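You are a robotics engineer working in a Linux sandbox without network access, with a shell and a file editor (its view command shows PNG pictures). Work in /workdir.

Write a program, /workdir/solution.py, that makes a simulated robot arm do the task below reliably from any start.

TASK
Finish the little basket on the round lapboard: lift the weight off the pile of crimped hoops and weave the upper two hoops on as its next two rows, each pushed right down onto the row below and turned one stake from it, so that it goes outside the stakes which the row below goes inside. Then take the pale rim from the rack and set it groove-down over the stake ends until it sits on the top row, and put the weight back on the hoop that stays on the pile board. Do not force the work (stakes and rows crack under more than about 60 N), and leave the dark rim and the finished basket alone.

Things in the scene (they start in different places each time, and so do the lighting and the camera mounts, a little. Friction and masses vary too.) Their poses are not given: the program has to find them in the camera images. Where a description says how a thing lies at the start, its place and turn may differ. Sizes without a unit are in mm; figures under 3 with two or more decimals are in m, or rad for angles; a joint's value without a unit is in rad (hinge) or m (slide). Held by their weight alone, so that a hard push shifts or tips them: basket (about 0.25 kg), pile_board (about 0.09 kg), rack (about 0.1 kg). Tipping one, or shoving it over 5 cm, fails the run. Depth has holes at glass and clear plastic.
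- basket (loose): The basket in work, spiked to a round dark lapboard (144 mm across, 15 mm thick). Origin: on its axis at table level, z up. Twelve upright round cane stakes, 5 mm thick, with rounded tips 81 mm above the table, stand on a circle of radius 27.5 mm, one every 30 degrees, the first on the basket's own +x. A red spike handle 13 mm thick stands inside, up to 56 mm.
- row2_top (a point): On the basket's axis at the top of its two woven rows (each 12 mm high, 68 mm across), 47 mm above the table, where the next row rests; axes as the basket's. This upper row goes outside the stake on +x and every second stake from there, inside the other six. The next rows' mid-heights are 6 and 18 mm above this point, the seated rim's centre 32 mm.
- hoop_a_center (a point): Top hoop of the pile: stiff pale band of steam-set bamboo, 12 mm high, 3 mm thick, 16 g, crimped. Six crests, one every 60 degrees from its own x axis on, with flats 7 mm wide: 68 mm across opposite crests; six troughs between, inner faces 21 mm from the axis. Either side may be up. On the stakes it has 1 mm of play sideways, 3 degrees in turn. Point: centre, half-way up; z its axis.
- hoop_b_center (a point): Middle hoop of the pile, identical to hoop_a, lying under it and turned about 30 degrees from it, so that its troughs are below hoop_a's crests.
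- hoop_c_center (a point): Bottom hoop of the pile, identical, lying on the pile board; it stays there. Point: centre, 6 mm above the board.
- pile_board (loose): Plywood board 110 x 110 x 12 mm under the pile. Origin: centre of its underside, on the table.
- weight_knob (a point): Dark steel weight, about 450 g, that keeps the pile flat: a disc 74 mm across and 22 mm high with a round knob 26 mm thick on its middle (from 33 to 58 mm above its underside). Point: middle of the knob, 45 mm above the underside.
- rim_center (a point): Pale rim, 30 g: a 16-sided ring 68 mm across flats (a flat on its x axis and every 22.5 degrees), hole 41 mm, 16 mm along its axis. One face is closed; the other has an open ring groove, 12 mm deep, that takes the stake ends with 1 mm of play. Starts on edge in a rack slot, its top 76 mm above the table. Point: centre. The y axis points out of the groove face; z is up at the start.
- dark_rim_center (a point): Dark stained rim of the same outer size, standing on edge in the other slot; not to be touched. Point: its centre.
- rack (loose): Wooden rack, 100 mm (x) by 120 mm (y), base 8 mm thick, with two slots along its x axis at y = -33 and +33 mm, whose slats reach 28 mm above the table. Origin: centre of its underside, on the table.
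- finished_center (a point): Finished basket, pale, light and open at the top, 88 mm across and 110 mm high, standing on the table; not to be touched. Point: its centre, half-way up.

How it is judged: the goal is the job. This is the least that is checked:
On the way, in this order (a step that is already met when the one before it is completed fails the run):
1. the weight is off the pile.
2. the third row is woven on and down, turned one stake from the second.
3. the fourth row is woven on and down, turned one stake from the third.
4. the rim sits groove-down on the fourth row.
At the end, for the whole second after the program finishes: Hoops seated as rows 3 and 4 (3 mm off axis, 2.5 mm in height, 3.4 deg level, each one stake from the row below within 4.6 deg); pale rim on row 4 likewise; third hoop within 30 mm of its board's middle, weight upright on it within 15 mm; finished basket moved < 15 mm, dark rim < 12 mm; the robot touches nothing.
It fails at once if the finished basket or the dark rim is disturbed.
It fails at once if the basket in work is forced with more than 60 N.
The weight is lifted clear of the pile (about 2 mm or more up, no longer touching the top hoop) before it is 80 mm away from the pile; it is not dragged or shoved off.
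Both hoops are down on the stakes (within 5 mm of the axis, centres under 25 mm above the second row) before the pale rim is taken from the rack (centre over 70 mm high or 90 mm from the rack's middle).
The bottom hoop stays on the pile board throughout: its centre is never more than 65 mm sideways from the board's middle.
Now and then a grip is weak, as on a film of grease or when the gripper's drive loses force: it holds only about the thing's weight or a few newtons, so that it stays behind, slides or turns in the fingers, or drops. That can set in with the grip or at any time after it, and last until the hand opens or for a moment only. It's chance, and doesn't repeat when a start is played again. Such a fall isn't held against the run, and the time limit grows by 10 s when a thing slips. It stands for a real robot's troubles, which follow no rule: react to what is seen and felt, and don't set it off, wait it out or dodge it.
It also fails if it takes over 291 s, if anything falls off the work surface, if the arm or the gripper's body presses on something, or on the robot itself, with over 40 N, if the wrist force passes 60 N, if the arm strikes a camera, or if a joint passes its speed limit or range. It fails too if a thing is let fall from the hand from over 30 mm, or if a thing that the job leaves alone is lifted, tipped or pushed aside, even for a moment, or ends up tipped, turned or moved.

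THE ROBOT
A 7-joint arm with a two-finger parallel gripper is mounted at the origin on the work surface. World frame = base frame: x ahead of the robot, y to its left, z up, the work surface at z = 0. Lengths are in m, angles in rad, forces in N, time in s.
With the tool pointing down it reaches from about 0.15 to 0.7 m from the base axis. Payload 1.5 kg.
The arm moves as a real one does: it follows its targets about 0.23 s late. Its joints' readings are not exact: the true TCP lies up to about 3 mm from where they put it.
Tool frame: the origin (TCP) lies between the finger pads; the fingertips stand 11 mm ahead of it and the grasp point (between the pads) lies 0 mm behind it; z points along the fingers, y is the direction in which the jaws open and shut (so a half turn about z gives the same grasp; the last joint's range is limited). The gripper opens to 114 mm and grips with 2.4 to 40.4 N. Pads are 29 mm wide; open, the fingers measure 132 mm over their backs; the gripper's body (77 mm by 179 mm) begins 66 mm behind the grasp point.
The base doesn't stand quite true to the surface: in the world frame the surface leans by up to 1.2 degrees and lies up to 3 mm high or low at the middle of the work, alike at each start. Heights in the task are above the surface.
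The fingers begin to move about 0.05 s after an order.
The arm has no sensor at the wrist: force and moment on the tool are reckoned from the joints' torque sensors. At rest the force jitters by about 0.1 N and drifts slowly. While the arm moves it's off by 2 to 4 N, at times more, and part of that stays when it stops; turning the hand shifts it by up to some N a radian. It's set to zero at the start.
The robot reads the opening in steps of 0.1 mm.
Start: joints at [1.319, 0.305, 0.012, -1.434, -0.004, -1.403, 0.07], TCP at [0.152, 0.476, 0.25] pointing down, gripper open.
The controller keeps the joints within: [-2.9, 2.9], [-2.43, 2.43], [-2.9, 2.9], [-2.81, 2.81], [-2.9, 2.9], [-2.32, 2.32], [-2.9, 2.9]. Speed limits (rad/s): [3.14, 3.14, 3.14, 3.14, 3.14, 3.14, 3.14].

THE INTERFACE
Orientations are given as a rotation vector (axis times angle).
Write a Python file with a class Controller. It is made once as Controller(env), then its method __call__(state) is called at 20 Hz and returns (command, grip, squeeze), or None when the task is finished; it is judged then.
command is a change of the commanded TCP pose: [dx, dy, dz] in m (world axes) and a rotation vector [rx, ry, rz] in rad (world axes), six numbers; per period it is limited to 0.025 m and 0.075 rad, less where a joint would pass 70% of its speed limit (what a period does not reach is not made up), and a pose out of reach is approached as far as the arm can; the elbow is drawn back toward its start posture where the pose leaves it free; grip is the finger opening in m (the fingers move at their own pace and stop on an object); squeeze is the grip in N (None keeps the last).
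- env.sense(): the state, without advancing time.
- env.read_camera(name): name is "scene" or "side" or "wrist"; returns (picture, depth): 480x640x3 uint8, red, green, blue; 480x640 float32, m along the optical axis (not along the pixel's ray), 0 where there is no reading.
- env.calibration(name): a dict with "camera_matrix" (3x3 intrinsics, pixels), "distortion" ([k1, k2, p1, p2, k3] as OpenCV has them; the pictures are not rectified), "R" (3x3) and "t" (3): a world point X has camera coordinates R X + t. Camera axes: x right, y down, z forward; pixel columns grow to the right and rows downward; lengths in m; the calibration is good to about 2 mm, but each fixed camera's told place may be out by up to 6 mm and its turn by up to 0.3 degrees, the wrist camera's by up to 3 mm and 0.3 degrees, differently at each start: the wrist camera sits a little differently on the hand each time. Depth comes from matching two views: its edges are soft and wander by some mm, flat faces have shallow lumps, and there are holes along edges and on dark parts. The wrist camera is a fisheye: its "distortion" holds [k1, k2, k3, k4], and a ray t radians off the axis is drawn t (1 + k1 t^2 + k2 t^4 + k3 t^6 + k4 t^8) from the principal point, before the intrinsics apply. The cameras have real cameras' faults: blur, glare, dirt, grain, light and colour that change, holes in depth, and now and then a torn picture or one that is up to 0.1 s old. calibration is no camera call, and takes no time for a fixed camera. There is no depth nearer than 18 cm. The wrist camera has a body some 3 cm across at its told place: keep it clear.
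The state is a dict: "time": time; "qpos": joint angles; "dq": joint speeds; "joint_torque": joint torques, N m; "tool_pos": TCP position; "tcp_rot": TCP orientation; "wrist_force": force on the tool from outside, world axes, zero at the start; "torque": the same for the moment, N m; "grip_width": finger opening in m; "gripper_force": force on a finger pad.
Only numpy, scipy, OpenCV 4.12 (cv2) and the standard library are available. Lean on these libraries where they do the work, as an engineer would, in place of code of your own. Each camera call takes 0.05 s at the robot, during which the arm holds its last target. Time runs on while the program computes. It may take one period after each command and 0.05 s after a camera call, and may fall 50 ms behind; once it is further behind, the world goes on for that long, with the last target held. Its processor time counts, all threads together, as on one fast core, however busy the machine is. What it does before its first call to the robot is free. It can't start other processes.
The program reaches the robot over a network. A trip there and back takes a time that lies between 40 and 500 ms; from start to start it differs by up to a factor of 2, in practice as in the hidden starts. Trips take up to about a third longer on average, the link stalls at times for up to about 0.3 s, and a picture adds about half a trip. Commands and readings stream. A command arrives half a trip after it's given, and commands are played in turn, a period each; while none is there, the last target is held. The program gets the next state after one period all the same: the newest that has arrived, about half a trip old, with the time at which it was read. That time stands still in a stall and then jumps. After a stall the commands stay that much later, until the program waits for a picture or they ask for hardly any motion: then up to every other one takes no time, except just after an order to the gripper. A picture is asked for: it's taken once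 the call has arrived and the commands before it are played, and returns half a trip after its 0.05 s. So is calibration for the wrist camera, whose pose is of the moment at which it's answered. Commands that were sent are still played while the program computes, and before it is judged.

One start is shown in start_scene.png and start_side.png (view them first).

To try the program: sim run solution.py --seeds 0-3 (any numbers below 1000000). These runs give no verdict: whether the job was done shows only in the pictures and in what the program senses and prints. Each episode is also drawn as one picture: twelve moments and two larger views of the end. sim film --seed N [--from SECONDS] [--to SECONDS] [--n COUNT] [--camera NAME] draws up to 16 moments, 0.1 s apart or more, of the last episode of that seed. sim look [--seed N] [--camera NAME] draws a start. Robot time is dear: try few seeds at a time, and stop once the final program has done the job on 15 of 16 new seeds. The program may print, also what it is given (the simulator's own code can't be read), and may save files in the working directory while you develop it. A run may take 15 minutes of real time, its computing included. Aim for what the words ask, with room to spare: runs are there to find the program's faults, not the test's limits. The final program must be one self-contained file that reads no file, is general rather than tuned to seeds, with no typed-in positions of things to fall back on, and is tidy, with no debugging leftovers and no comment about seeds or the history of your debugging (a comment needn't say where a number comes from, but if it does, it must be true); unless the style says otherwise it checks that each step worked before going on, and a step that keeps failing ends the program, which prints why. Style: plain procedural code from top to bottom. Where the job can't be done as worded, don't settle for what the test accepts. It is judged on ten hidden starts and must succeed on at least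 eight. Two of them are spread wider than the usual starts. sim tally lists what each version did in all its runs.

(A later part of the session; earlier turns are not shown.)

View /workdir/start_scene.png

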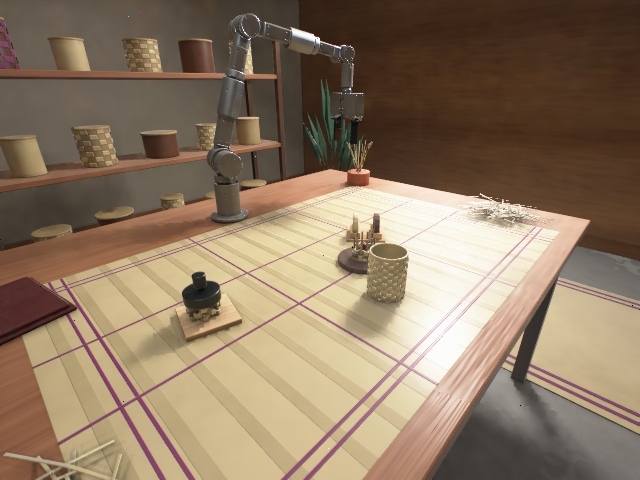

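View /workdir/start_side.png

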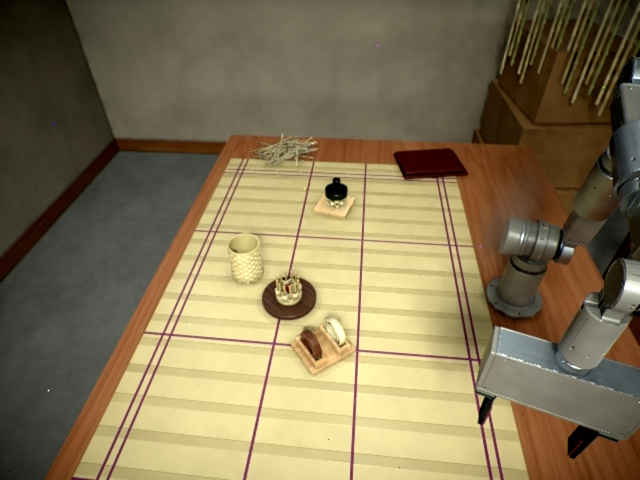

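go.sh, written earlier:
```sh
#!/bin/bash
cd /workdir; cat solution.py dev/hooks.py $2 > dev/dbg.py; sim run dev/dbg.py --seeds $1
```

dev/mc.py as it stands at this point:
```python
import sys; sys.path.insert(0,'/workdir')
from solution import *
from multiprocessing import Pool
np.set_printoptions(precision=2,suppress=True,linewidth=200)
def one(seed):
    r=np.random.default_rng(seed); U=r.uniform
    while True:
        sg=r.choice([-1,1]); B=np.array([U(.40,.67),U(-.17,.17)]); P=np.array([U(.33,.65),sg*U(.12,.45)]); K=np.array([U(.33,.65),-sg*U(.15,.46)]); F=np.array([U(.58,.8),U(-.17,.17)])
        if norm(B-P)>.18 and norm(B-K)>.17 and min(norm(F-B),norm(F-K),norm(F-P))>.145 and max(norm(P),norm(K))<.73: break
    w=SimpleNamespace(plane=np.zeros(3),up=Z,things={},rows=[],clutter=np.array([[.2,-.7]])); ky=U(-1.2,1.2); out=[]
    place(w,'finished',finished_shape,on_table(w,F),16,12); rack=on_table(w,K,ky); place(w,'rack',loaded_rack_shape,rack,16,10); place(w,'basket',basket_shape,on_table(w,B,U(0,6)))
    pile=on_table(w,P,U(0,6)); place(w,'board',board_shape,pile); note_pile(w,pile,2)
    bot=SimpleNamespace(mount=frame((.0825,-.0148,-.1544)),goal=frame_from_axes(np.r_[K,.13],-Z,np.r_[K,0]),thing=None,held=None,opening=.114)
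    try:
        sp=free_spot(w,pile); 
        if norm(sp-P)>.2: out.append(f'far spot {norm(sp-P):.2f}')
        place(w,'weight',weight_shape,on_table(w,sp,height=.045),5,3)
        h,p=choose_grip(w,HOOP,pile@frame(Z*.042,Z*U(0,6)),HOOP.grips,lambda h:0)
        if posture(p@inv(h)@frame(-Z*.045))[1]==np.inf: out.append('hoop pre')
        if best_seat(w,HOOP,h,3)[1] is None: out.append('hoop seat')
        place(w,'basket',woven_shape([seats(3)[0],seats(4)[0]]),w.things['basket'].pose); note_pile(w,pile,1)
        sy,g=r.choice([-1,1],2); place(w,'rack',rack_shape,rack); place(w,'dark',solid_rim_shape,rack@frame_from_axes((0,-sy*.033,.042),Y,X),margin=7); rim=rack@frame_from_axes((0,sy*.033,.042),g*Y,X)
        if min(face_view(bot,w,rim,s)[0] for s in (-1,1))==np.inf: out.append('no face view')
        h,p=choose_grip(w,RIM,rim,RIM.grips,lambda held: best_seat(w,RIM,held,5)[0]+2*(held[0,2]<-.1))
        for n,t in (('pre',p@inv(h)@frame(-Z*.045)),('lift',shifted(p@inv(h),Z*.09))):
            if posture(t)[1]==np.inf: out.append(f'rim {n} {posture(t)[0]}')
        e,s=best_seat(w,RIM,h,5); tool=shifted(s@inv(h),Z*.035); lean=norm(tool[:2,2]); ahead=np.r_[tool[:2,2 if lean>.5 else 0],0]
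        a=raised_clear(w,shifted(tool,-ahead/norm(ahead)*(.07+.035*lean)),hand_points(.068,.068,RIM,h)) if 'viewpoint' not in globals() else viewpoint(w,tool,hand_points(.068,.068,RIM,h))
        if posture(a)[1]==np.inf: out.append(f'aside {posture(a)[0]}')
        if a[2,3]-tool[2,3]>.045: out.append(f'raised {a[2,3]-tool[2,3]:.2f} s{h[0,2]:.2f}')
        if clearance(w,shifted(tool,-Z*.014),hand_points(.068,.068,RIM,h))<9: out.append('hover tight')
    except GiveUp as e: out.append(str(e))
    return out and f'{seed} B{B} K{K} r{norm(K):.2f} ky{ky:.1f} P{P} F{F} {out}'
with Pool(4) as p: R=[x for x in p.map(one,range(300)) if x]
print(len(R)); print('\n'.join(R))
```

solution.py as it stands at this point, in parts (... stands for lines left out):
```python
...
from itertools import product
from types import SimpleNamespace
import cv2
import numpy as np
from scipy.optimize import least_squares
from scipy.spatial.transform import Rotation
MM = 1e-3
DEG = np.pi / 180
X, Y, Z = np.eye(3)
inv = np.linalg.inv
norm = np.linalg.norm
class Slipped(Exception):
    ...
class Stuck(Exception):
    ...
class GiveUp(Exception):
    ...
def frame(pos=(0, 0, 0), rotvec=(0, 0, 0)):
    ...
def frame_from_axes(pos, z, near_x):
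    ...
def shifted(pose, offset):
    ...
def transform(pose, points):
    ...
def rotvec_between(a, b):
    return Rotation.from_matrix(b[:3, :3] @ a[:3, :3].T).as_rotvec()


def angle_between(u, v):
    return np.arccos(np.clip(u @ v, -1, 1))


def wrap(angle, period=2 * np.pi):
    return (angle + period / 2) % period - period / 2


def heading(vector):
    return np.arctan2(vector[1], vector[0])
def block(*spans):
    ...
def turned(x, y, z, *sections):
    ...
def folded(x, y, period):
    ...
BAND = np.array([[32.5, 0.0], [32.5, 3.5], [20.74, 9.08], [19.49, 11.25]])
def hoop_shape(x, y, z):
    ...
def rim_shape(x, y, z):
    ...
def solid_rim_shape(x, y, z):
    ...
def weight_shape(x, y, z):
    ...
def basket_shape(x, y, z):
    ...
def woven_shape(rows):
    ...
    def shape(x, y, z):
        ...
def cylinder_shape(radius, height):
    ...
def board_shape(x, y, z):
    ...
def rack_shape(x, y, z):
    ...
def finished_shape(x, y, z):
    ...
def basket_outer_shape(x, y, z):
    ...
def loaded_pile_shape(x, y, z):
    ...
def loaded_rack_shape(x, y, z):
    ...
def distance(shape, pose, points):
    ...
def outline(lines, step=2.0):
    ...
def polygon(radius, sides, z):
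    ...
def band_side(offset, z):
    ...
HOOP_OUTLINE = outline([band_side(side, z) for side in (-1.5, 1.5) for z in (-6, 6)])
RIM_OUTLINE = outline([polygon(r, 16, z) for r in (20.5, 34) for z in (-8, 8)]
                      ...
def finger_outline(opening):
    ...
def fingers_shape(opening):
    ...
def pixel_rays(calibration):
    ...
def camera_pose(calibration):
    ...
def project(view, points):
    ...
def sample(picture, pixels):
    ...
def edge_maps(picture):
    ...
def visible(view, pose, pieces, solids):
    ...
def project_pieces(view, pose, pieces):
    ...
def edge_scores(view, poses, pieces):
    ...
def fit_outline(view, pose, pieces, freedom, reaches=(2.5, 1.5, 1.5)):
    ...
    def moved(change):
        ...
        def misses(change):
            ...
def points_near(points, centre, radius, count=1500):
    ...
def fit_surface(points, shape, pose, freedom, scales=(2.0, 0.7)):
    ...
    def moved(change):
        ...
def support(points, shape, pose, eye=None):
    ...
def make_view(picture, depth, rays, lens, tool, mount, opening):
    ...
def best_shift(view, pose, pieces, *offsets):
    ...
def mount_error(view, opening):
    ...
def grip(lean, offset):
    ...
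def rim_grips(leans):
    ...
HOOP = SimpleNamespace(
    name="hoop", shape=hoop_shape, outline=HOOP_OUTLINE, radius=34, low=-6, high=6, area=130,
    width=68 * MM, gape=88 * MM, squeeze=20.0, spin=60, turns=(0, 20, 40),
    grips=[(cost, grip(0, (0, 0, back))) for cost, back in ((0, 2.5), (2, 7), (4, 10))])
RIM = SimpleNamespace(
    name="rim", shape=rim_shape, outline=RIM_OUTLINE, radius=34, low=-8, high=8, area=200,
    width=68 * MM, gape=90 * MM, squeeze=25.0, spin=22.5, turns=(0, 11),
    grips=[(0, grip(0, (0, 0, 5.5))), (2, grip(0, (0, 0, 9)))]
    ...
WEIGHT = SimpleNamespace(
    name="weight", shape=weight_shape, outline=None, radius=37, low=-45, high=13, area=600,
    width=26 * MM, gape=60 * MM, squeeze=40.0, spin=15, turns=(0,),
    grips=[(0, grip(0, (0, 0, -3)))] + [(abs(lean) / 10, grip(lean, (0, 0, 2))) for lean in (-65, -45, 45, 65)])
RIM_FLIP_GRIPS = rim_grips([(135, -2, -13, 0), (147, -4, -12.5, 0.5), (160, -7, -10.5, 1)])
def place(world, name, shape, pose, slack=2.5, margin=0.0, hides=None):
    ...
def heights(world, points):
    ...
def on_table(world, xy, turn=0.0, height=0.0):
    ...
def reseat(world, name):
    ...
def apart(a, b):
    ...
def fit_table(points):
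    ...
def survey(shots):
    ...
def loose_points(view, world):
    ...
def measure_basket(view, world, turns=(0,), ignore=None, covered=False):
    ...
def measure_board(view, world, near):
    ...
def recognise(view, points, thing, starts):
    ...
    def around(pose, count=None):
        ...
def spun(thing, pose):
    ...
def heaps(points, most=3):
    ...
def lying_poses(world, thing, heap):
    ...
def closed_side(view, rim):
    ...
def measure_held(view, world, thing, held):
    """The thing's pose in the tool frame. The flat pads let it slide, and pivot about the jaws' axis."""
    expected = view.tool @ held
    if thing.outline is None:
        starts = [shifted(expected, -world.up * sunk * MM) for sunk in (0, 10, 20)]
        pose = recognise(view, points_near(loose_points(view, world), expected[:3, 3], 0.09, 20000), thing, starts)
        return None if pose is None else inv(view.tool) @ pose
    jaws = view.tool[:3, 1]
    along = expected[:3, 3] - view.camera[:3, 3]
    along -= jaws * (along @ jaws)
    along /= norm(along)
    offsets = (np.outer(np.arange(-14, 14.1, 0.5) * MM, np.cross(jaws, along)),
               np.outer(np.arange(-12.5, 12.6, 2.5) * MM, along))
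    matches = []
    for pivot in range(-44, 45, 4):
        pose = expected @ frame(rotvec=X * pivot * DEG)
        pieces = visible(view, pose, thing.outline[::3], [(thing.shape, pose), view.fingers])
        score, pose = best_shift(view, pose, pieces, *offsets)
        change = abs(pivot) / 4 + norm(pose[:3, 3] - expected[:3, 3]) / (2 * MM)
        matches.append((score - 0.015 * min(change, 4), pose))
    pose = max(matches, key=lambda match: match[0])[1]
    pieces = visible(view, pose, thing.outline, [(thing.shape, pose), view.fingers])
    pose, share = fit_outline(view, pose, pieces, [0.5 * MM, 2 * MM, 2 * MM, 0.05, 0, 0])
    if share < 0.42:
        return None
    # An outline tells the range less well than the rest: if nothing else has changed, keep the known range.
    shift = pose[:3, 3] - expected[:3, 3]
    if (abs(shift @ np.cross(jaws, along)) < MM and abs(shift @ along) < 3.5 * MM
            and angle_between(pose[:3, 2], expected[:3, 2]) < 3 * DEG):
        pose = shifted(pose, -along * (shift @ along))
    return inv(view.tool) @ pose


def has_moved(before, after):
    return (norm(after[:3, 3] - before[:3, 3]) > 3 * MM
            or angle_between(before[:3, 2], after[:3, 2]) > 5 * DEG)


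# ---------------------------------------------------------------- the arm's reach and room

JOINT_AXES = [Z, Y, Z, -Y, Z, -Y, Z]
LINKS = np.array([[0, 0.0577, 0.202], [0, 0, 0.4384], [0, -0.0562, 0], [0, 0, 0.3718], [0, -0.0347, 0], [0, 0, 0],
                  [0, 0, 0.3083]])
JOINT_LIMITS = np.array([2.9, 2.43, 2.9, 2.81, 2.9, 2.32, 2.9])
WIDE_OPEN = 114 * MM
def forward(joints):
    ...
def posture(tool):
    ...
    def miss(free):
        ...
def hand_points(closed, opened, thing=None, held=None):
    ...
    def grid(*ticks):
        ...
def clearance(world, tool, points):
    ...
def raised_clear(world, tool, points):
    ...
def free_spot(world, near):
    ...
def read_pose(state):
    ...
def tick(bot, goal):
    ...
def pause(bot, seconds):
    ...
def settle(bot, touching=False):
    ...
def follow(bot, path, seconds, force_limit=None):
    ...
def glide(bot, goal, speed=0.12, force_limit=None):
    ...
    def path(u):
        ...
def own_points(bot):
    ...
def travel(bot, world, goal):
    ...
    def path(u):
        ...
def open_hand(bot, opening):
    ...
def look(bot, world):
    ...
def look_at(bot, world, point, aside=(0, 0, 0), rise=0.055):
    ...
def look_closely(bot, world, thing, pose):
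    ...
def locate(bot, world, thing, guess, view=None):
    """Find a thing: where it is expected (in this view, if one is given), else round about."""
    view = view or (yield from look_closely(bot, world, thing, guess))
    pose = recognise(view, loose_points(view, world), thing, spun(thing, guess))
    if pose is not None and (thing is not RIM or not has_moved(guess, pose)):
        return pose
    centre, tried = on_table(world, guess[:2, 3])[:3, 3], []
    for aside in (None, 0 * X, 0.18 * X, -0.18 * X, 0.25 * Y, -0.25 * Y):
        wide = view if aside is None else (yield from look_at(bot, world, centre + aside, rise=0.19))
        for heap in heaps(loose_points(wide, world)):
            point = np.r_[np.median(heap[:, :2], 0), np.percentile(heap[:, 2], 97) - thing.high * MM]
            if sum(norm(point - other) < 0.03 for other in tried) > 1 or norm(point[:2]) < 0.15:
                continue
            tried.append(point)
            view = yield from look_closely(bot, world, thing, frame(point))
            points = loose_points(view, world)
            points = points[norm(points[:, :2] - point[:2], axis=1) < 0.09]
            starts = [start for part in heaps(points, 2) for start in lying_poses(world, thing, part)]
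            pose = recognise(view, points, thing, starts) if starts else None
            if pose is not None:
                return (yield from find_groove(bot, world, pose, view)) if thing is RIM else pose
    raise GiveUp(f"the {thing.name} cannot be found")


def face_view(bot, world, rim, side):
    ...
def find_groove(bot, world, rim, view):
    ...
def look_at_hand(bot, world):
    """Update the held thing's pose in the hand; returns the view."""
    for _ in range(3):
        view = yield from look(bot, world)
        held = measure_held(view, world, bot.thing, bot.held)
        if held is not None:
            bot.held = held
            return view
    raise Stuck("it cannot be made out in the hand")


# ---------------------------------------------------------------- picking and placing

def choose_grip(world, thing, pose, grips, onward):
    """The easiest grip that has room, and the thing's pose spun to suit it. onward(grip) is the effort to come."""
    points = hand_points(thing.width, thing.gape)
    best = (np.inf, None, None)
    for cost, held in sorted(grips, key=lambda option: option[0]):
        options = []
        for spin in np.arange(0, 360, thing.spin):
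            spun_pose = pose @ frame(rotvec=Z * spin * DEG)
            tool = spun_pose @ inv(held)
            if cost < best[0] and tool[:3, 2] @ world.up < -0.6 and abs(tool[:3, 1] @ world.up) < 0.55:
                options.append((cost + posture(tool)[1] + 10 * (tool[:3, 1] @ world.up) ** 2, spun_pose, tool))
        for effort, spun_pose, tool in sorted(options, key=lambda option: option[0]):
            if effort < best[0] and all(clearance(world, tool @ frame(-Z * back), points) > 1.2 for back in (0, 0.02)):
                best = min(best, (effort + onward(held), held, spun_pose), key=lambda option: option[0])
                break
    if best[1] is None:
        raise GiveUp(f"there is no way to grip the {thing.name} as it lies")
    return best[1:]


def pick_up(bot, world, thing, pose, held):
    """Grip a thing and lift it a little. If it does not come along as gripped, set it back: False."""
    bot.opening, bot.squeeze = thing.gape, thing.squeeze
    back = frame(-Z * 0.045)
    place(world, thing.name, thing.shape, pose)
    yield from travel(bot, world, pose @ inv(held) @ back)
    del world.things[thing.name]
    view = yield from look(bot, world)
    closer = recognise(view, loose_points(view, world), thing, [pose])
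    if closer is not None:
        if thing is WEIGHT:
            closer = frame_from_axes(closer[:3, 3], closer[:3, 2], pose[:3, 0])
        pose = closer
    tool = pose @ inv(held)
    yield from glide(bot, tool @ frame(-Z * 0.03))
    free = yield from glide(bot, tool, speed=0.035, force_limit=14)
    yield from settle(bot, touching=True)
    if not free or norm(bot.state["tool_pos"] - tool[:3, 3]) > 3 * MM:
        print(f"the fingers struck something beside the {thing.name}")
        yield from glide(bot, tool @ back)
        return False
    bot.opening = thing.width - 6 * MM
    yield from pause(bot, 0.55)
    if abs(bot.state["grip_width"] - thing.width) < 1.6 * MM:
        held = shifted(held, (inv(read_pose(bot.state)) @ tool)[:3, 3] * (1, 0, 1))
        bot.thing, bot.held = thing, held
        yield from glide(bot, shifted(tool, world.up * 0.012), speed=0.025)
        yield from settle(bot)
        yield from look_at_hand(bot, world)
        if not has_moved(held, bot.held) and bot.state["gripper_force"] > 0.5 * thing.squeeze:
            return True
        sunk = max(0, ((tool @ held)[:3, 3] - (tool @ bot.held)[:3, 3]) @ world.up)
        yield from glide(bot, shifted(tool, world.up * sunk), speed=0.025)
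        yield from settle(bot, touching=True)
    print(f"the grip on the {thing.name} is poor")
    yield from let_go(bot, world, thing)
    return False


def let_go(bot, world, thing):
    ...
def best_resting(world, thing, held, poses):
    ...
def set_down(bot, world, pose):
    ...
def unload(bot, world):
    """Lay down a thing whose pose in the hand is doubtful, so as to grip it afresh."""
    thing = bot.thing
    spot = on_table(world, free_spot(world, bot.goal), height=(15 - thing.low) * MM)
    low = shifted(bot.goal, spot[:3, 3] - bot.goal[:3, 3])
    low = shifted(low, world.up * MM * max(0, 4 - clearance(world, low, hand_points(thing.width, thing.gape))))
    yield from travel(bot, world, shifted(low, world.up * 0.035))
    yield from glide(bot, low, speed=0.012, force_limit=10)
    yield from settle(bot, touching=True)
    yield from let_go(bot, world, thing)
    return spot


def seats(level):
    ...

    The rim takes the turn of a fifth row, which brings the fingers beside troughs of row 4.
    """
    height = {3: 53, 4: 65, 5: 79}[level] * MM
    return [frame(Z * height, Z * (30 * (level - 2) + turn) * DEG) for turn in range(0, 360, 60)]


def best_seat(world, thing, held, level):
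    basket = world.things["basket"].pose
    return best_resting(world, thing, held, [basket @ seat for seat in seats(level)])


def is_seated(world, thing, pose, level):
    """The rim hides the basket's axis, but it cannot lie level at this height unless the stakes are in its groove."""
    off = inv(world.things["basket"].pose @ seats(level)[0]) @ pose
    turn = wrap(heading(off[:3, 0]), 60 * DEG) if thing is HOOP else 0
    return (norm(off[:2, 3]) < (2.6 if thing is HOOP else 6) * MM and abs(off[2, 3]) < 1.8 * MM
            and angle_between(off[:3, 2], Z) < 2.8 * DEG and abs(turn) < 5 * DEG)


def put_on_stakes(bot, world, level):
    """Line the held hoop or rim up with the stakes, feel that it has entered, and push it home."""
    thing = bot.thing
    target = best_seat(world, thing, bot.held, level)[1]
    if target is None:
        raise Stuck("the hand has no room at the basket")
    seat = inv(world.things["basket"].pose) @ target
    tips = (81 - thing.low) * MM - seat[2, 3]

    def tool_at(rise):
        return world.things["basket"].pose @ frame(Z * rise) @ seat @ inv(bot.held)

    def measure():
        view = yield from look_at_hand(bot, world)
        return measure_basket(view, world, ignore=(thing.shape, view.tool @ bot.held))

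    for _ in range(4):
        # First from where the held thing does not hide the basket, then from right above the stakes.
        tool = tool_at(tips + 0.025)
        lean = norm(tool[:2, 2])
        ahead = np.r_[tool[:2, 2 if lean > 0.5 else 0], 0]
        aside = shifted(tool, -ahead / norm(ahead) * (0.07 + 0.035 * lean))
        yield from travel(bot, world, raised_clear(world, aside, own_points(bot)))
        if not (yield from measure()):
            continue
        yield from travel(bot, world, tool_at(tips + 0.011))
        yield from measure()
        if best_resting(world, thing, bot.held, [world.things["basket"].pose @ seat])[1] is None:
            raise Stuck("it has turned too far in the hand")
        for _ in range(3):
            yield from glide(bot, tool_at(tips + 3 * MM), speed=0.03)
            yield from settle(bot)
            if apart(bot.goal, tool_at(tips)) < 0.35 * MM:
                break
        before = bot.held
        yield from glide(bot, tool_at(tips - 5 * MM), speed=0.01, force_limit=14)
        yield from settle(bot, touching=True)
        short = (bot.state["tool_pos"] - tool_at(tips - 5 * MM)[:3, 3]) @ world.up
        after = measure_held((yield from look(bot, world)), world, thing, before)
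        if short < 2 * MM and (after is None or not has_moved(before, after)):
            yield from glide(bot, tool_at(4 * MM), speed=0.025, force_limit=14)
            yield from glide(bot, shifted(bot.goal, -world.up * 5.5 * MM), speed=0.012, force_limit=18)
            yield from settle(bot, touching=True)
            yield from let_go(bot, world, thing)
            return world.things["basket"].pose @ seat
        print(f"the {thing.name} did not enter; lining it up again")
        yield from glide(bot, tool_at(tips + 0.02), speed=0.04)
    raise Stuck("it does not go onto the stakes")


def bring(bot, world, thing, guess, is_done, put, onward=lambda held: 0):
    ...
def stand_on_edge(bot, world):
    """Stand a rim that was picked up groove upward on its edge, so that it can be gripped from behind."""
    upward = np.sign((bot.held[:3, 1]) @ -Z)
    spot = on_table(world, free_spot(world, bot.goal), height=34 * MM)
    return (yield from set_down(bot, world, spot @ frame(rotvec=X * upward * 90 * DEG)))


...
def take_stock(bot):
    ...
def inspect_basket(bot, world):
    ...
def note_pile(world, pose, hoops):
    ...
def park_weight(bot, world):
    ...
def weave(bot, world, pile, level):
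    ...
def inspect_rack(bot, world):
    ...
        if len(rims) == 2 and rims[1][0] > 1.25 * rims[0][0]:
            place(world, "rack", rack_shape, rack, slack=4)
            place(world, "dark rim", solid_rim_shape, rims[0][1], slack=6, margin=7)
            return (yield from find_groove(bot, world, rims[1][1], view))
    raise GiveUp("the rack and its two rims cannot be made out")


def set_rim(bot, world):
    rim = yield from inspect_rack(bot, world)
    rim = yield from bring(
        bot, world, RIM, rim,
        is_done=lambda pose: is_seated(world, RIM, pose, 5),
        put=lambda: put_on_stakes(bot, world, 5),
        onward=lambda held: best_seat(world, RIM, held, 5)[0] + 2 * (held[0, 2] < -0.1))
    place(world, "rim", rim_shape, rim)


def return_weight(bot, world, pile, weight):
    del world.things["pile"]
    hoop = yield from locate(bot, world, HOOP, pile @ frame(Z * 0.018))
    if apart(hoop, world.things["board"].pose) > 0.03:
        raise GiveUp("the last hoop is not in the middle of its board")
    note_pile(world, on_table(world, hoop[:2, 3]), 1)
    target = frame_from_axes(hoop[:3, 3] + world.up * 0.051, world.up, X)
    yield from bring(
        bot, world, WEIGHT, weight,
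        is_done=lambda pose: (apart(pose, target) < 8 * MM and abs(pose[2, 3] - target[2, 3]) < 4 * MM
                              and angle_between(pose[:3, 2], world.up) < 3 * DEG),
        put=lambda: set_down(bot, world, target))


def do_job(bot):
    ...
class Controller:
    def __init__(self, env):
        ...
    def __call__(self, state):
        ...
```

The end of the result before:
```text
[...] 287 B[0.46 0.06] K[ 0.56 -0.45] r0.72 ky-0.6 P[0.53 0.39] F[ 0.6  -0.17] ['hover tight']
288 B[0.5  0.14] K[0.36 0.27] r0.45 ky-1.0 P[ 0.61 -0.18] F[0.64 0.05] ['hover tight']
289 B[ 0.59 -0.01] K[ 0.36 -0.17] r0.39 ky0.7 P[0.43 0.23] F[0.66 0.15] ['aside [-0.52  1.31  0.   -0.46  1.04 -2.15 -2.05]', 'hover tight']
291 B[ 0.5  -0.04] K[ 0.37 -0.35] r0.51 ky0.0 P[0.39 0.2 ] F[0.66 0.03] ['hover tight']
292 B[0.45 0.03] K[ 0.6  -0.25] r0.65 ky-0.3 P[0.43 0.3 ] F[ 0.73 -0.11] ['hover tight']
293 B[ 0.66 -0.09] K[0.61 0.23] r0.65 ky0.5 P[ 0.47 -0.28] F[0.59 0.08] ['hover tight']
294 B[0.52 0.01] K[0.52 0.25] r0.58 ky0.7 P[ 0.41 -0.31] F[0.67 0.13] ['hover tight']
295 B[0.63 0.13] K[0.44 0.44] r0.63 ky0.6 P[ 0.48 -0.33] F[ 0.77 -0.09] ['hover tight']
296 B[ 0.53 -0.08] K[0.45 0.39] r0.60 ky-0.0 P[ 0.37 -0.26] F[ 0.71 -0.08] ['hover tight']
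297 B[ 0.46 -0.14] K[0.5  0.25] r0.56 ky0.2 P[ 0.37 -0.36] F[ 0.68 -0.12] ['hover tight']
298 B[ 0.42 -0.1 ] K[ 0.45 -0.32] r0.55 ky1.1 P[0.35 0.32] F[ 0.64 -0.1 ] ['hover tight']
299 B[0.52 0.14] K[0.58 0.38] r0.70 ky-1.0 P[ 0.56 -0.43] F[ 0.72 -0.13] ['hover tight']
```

```bash
cd /workdir; python3 - <<'E'
s=open('solution.py').read()
def rep(a,b,n=1):
    global s
    assert s.count(a)==n,(s.count(a),a); s=s.replace(a,b)
rep('''                best = min(best, (effort + onward(held), held, spun_pose), key=lambda option: option[0])
''','''                around = (tool @ APPROACH, shifted(tool, world.up * 0.09))
                effort += onward(held) + sum(4 for other in around if posture(other)[1] == np.inf)
                best = min(best, (effort, held, spun_pose), key=lambda option: option[0])
''')
rep('''    back = frame(-Z * 0.045)
''','')
rep("pose @ inv(held) @ back)","pose @ inv(held) @ APPROACH)"); rep("glide(bot, tool @ back)","glide(bot, tool @ APPROACH)")
rep('''# ---------------------------------------------------------------- picking and placing

''','''# ---------------------------------------------------------------- picking and placing

APPROACH = frame(-Z * 0.045)


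''')
a=s.index("def best_seat"); b=s.index("def is_seated")
s=s[:a]+'''def viewpoint(tool, share=1.0):
    """Back from a tool pose over the stakes, to where the held thing does not hide the basket."""
    lean = norm(tool[:2, 2])
    ahead = np.r_[tool[:2, 2 if lean > 0.5 else 0], 0]
    return shifted(tool, Z * 0.025 - ahead / norm(ahead) * (0.07 + 0.035 * lean) * share)


def best_seat(world, thing, held, level):
    """The effort and the pose of the easiest seat, preferring those whose viewpoint is within reach."""
    poses = [world.things["basket"].pose @ seat for seat in seats(level)]
    viewable = [pose for pose in poses if posture(viewpoint(shifted(pose, Z * 0.02) @ inv(held)))[1] < np.inf]
    effort, pose = best_resting(world, thing, held, viewable)
    if pose is None:
        effort, pose = best_resting(world, thing, held, poses)
        effort += 4
    return effort, pose


'''+s[b:]
a=s.index("def put_on_stakes"); b=s.index("        for _ in range(3):\n            yield from glide(bot, tool_at(tips + 3")
s=s[:a]+'''def put_on_stakes(bot, world, level):
    """Line the held hoop or rim up with the stakes, feel that it has entered, and push it home."""
    thing = bot.thing
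    tips = (81 - thing.low) * MM - seats(level)[0][2, 3]  # this far above its seat it meets the stakes' tips

    def tool_at(rise):
        return world.things["basket"].pose @ frame(Z * rise) @ seat @ inv(bot.held)

    def measure():
        view = yield from look_at_hand(bot, world)
        return measure_basket(view, world, ignore=(thing.shape, view.tool @ bot.held))

    def has_room():
        return best_resting(world, thing, bot.held, [world.things["basket"].pose @ seat])[1] is not None

    for _ in range(4):
        target = best_seat(world, thing, bot.held, level)[1]
        if target is None:
            raise Stuck("the hand has no room at the basket")
        seat = inv(world.things["basket"].pose) @ target
        asides = [viewpoint(tool_at(tips), share) for share in (1.0, 0.7, 0.4)]
        aside = next((tool for tool in asides if posture(tool)[1] < np.inf), asides[-1])
        yield from travel(bot, world, raised_clear(world, aside, own_points(bot)))
        if not (yield from measure()) or not has_room():
            continue
        yield from travel(bot, world, tool_at(tips + 0.011))
        yield from measure()  # from here the basket may be too near or hidden; then its last pose stands
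        if not has_room():
            continue
'''+s[b:]
rep('''    if share < 0.42:
        return None
''','''    if share < (0.42 if has_moved(expected, pose) else 0.28):
        return None
''')
rep("(thing is not RIM or not has_moved(guess, pose)):","(thing is not RIM or not has_moved(guess, pose, 10 * MM, 20 * DEG)):")
rep('''def has_moved(before, after):
    return (norm(after[:3, 3] - before[:3, 3]) > 3 * MM
            or angle_between(before[:3, 2], after[:3, 2]) > 5 * DEG)


''','')
rep('''def wrap(angle''','''def has_moved(before, after, shift=3 * MM, tilt=5 * DEG):
    return norm(after[:3, 3] - before[:3, 3]) > shift or angle_between(before[:3, 2], after[:3, 2]) > tilt


def wrap(angle''')
rep("clearance(world, low, hand_points(thing.width, thing.gape))","clearance(world, low, own_points(bot))")
rep('''    """Stand a rim that was picked up groove upward on its edge, so that it can be gripped from behind."""
    upward = np.sign((bot.held[:3, 1]) @ -Z)
''','''    """Stand the rim on edge in the open, where it can be gripped from its closed side."""
    upward = -np.sign(bot.held[2, 1])
''')
a=s.index("def set_rim"); b=s.index("def return_weight")
s=s[:a]+'''def set_rim(bot, world):
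    """A grip that cannot reach the basket is the last resort; one with the camera above at the basket is best."""
    def onward(held):
        return min(best_seat(world, RIM, held, 5)[0], 20) + 2 * (held[0, 2] < -0.1)

    def put():
        reaches = best_seat(world, RIM, bot.held, 5)[1] is not None
        return put_on_stakes(bot, world, 5) if reaches else stand_on_edge(bot, world)

    rim = yield from inspect_rack(bot, world)
    rim = yield from bring(bot, world, RIM, rim, lambda pose: is_seated(world, RIM, pose, 5), put, onward)
    place(world, "rim", rim_shape, rim)


'''+s[b:]
open('solution.py','w').write(s)
s=open('dev/mc.py').read()
s=s.replace("best_seat(w,RIM,held,5)[0]+","min(20,best_seat(w,RIM,held,5)[0])+").replace("e,s=best_seat(w,RIM,h,5);","e,s=best_seat(w,RIM,h,5)\n        if s is None: return f'{seed} via table'\n       ").replace("viewpoint(w,tool,hand_points(.068,.068,RIM,h))","viewpoint(shifted(tool,-Z*.025))").replace("out.append('hover tight')","pass")
open('dev/mc.py','w').write(s)
E
OMP_NUM_THREADS=1 OPENBLAS_NUM_THREADS=1 python3 dev/mc.py; grep -h " held [hr]" data/r_*.txt | awk '{print $4,$NF}' | sort -k2 -n | head -8
cat > dev/audit.py <<'E'

_rw=return_weight
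def return_weight(bot,world,pile,weight):
    yield from _rw(bot,world,pile,weight)
    rack=world.things['rack'].pose; dark=world.things['dark rim'].pose
    v=yield from look_at(bot,world,transform(rack,Z*.076)); h=heights(world,v.points)
    p=points_near(v.points[(h>4*MM)&(h<31*MM)],transform(rack,Z*.03),.09,2500); r2=fit_surface(p,rack_shape,rack,[.01,.01,.001,0,0,.3])[0]
    d2=fit_surface(points_near(v.points[h>.034],dark[:3,3],.04),solid_rim_shape,dark,[.003]*3+[.05]*3)[0]
    print('AUDIT rack',(r2-rack)[:3,3]/MM,'%.1f deg'%(norm(rotvec_between(rack,r2))/DEG),'dark',(d2-dark)[:3,3]/MM)
E
```

```bash
cd /workdir; time dev/go.sh 20-23 dev/audit.py
```

```text
4
37 via table
114 B[ 0.44 -0.02] K[0.54 0.28] r0.61 ky-0.9 P[ 0.56 -0.32] F[0.69 0.13] ['aside [-0.53  1.12  0.   -0.9   0.72 -2.18 -2.47]']
136 B[ 0.42 -0.13] K[ 0.49 -0.44] r0.66 ky0.7 P[0.45 0.4 ] F[ 0.63 -0.11] ['rim pre [-0.71  1.35  0.    0.    0.04 -2.09  0.14]', 'rim lift [-0.71  1.29  0.    0.    0.04 -2.15  0.14]']
166 via table
hoop 0.21
hoop 0.23
rim 0.45
rim 0.48
hoop 0.53
rim 0.53
hoop 0.54
rim 0.54
```

```text
seed 20: ran (165.54 s, 6.33 s of it while the program computed)
  peaks (forces smoothed over 0.04 s; joint_speed as a share of its limit): {'wrist_N': 5.8, 'joint_speed': 0.39}
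  printed:
    21 the grip on the weight is poor
    42 the weight is off the pile
    68 seat 3 True [ 0.24  0.35 -0.27] tilt 0.9 turn 0.3
    68 row 3 is seated
    96 seat 4 True [ 0.16  0.22 -0.53] tilt 0.8 turn -0.4
    96 row 4 is seated
    101 closed 0.71
    139 seat 5 True [ 0.79 -0.11 -0.43] tilt 0.7 turn 1.9
    139 the rim is seated
    164 AUDIT rack [-0.81  0.22  0.18] 0.4 deg dark [0.28 0.88 0.12]
    164 the weight is back: done
    /workdir/data/r_2159260 trip 0.24
seed 21: ran (179.27 s, 6.81 s of it while the program computed)
  peaks (forces smoothed over 0.04 s; joint_speed as a share of its limit): {'wrist_N': 5.58, 'joint_speed': 0.35}
  printed:
    30 the weight is off the pile
    57 seat 3 True [ 0.14 -0.21 -0.25] tilt 0.4 turn -0.5
    57 row 3 is seated
    85 seat 4 True [ 0.26 -0.11 -0.39] tilt 0.0 turn 0.3
    85 row 4 is seated
    93 closed -0.70
    108 the grip on the rim is poor
    148 seat 5 True [ 0.05  0.71 -0.37] tilt 0.3 turn 0.8
    148 the rim is seated
    178 AUDIT rack [ 0.1   0.24 -0.  ] 0.5 deg dark [ 0.27  0.11 -0.11]
    178 the weight is back: done
    /workdir/data/r_2160215 trip 0.24
seed 22: ran (167.31 s, 6.65 s of it while the program computed)
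  peaks (forces smoothed over 0.04 s; joint_speed as a share of its limit): {'wrist_N': 4.81, 'joint_speed': 0.39}
  printed:
    29 the weight is off the pile
    56 seat 3 True [ 0.48 -0.35 -0.39] tilt 0.1 turn -0.1
    56 row 3 is seated
    82 seat 4 True [ 0.24 -0.06 -0.65] tilt 0.1 turn -0.4
    82 row 4 is seated
    88 closed 0.71
    102 the grip on the rim is poor
    139 seat 5 True [ 0.91 -1.49 -0.76] tilt 0.2 turn 2.4
    139 the rim is seated
    166 AUDIT rack [0.04 0.56 0.06] 0.8 deg dark [0.29 0.25 0.06]
    166 the weight is back: done
    /workdir/data/r_2159792 trip 0.21
seed 23: ran (174.47 s, 6.36 s of it while the program computed)
  peaks (forces smoothed over 0.04 s; joint_speed as a share of its limit): {'wrist_N': 6.05, 'joint_speed': 0.38}
  printed:
    33 the weight is off the pile
    46 the grip on the hoop is poor
    77 seat 3 True [ 0.07 -0.22 -0.15] tilt 0.4 turn 0.3
    77 row 3 is seated
    108 seat 4 True [ 0.08 -0.43 -0.47] tilt 0.3 turn 0.1
    108 row 4 is seated
    113 closed 0.92
    144 seat 5 True [-0.55  0.03 -0.17] tilt 0.2 turn -0.8
    144 the rim is seated
    173 AUDIT rack [-0.81 -0.2  -0.16] 0.3 deg dark [-0.22  0.06  0.04]
    173 the weight is back: done
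    /workdir/data/r_2160433 trip 0.24
seed 20 drawn, picture: /workdir/pics/film_39_20.png
seed 21 drawn, picture: /workdir/pics/film_39_21.png
seed 22 drawn, picture: /workdir/pics/film_39_22.png
seed 23 drawn, picture: /workdir/pics/film_39_23.png
4 run

real	4m19.331s
user	0m0.030s
sys	0m0.013s
```

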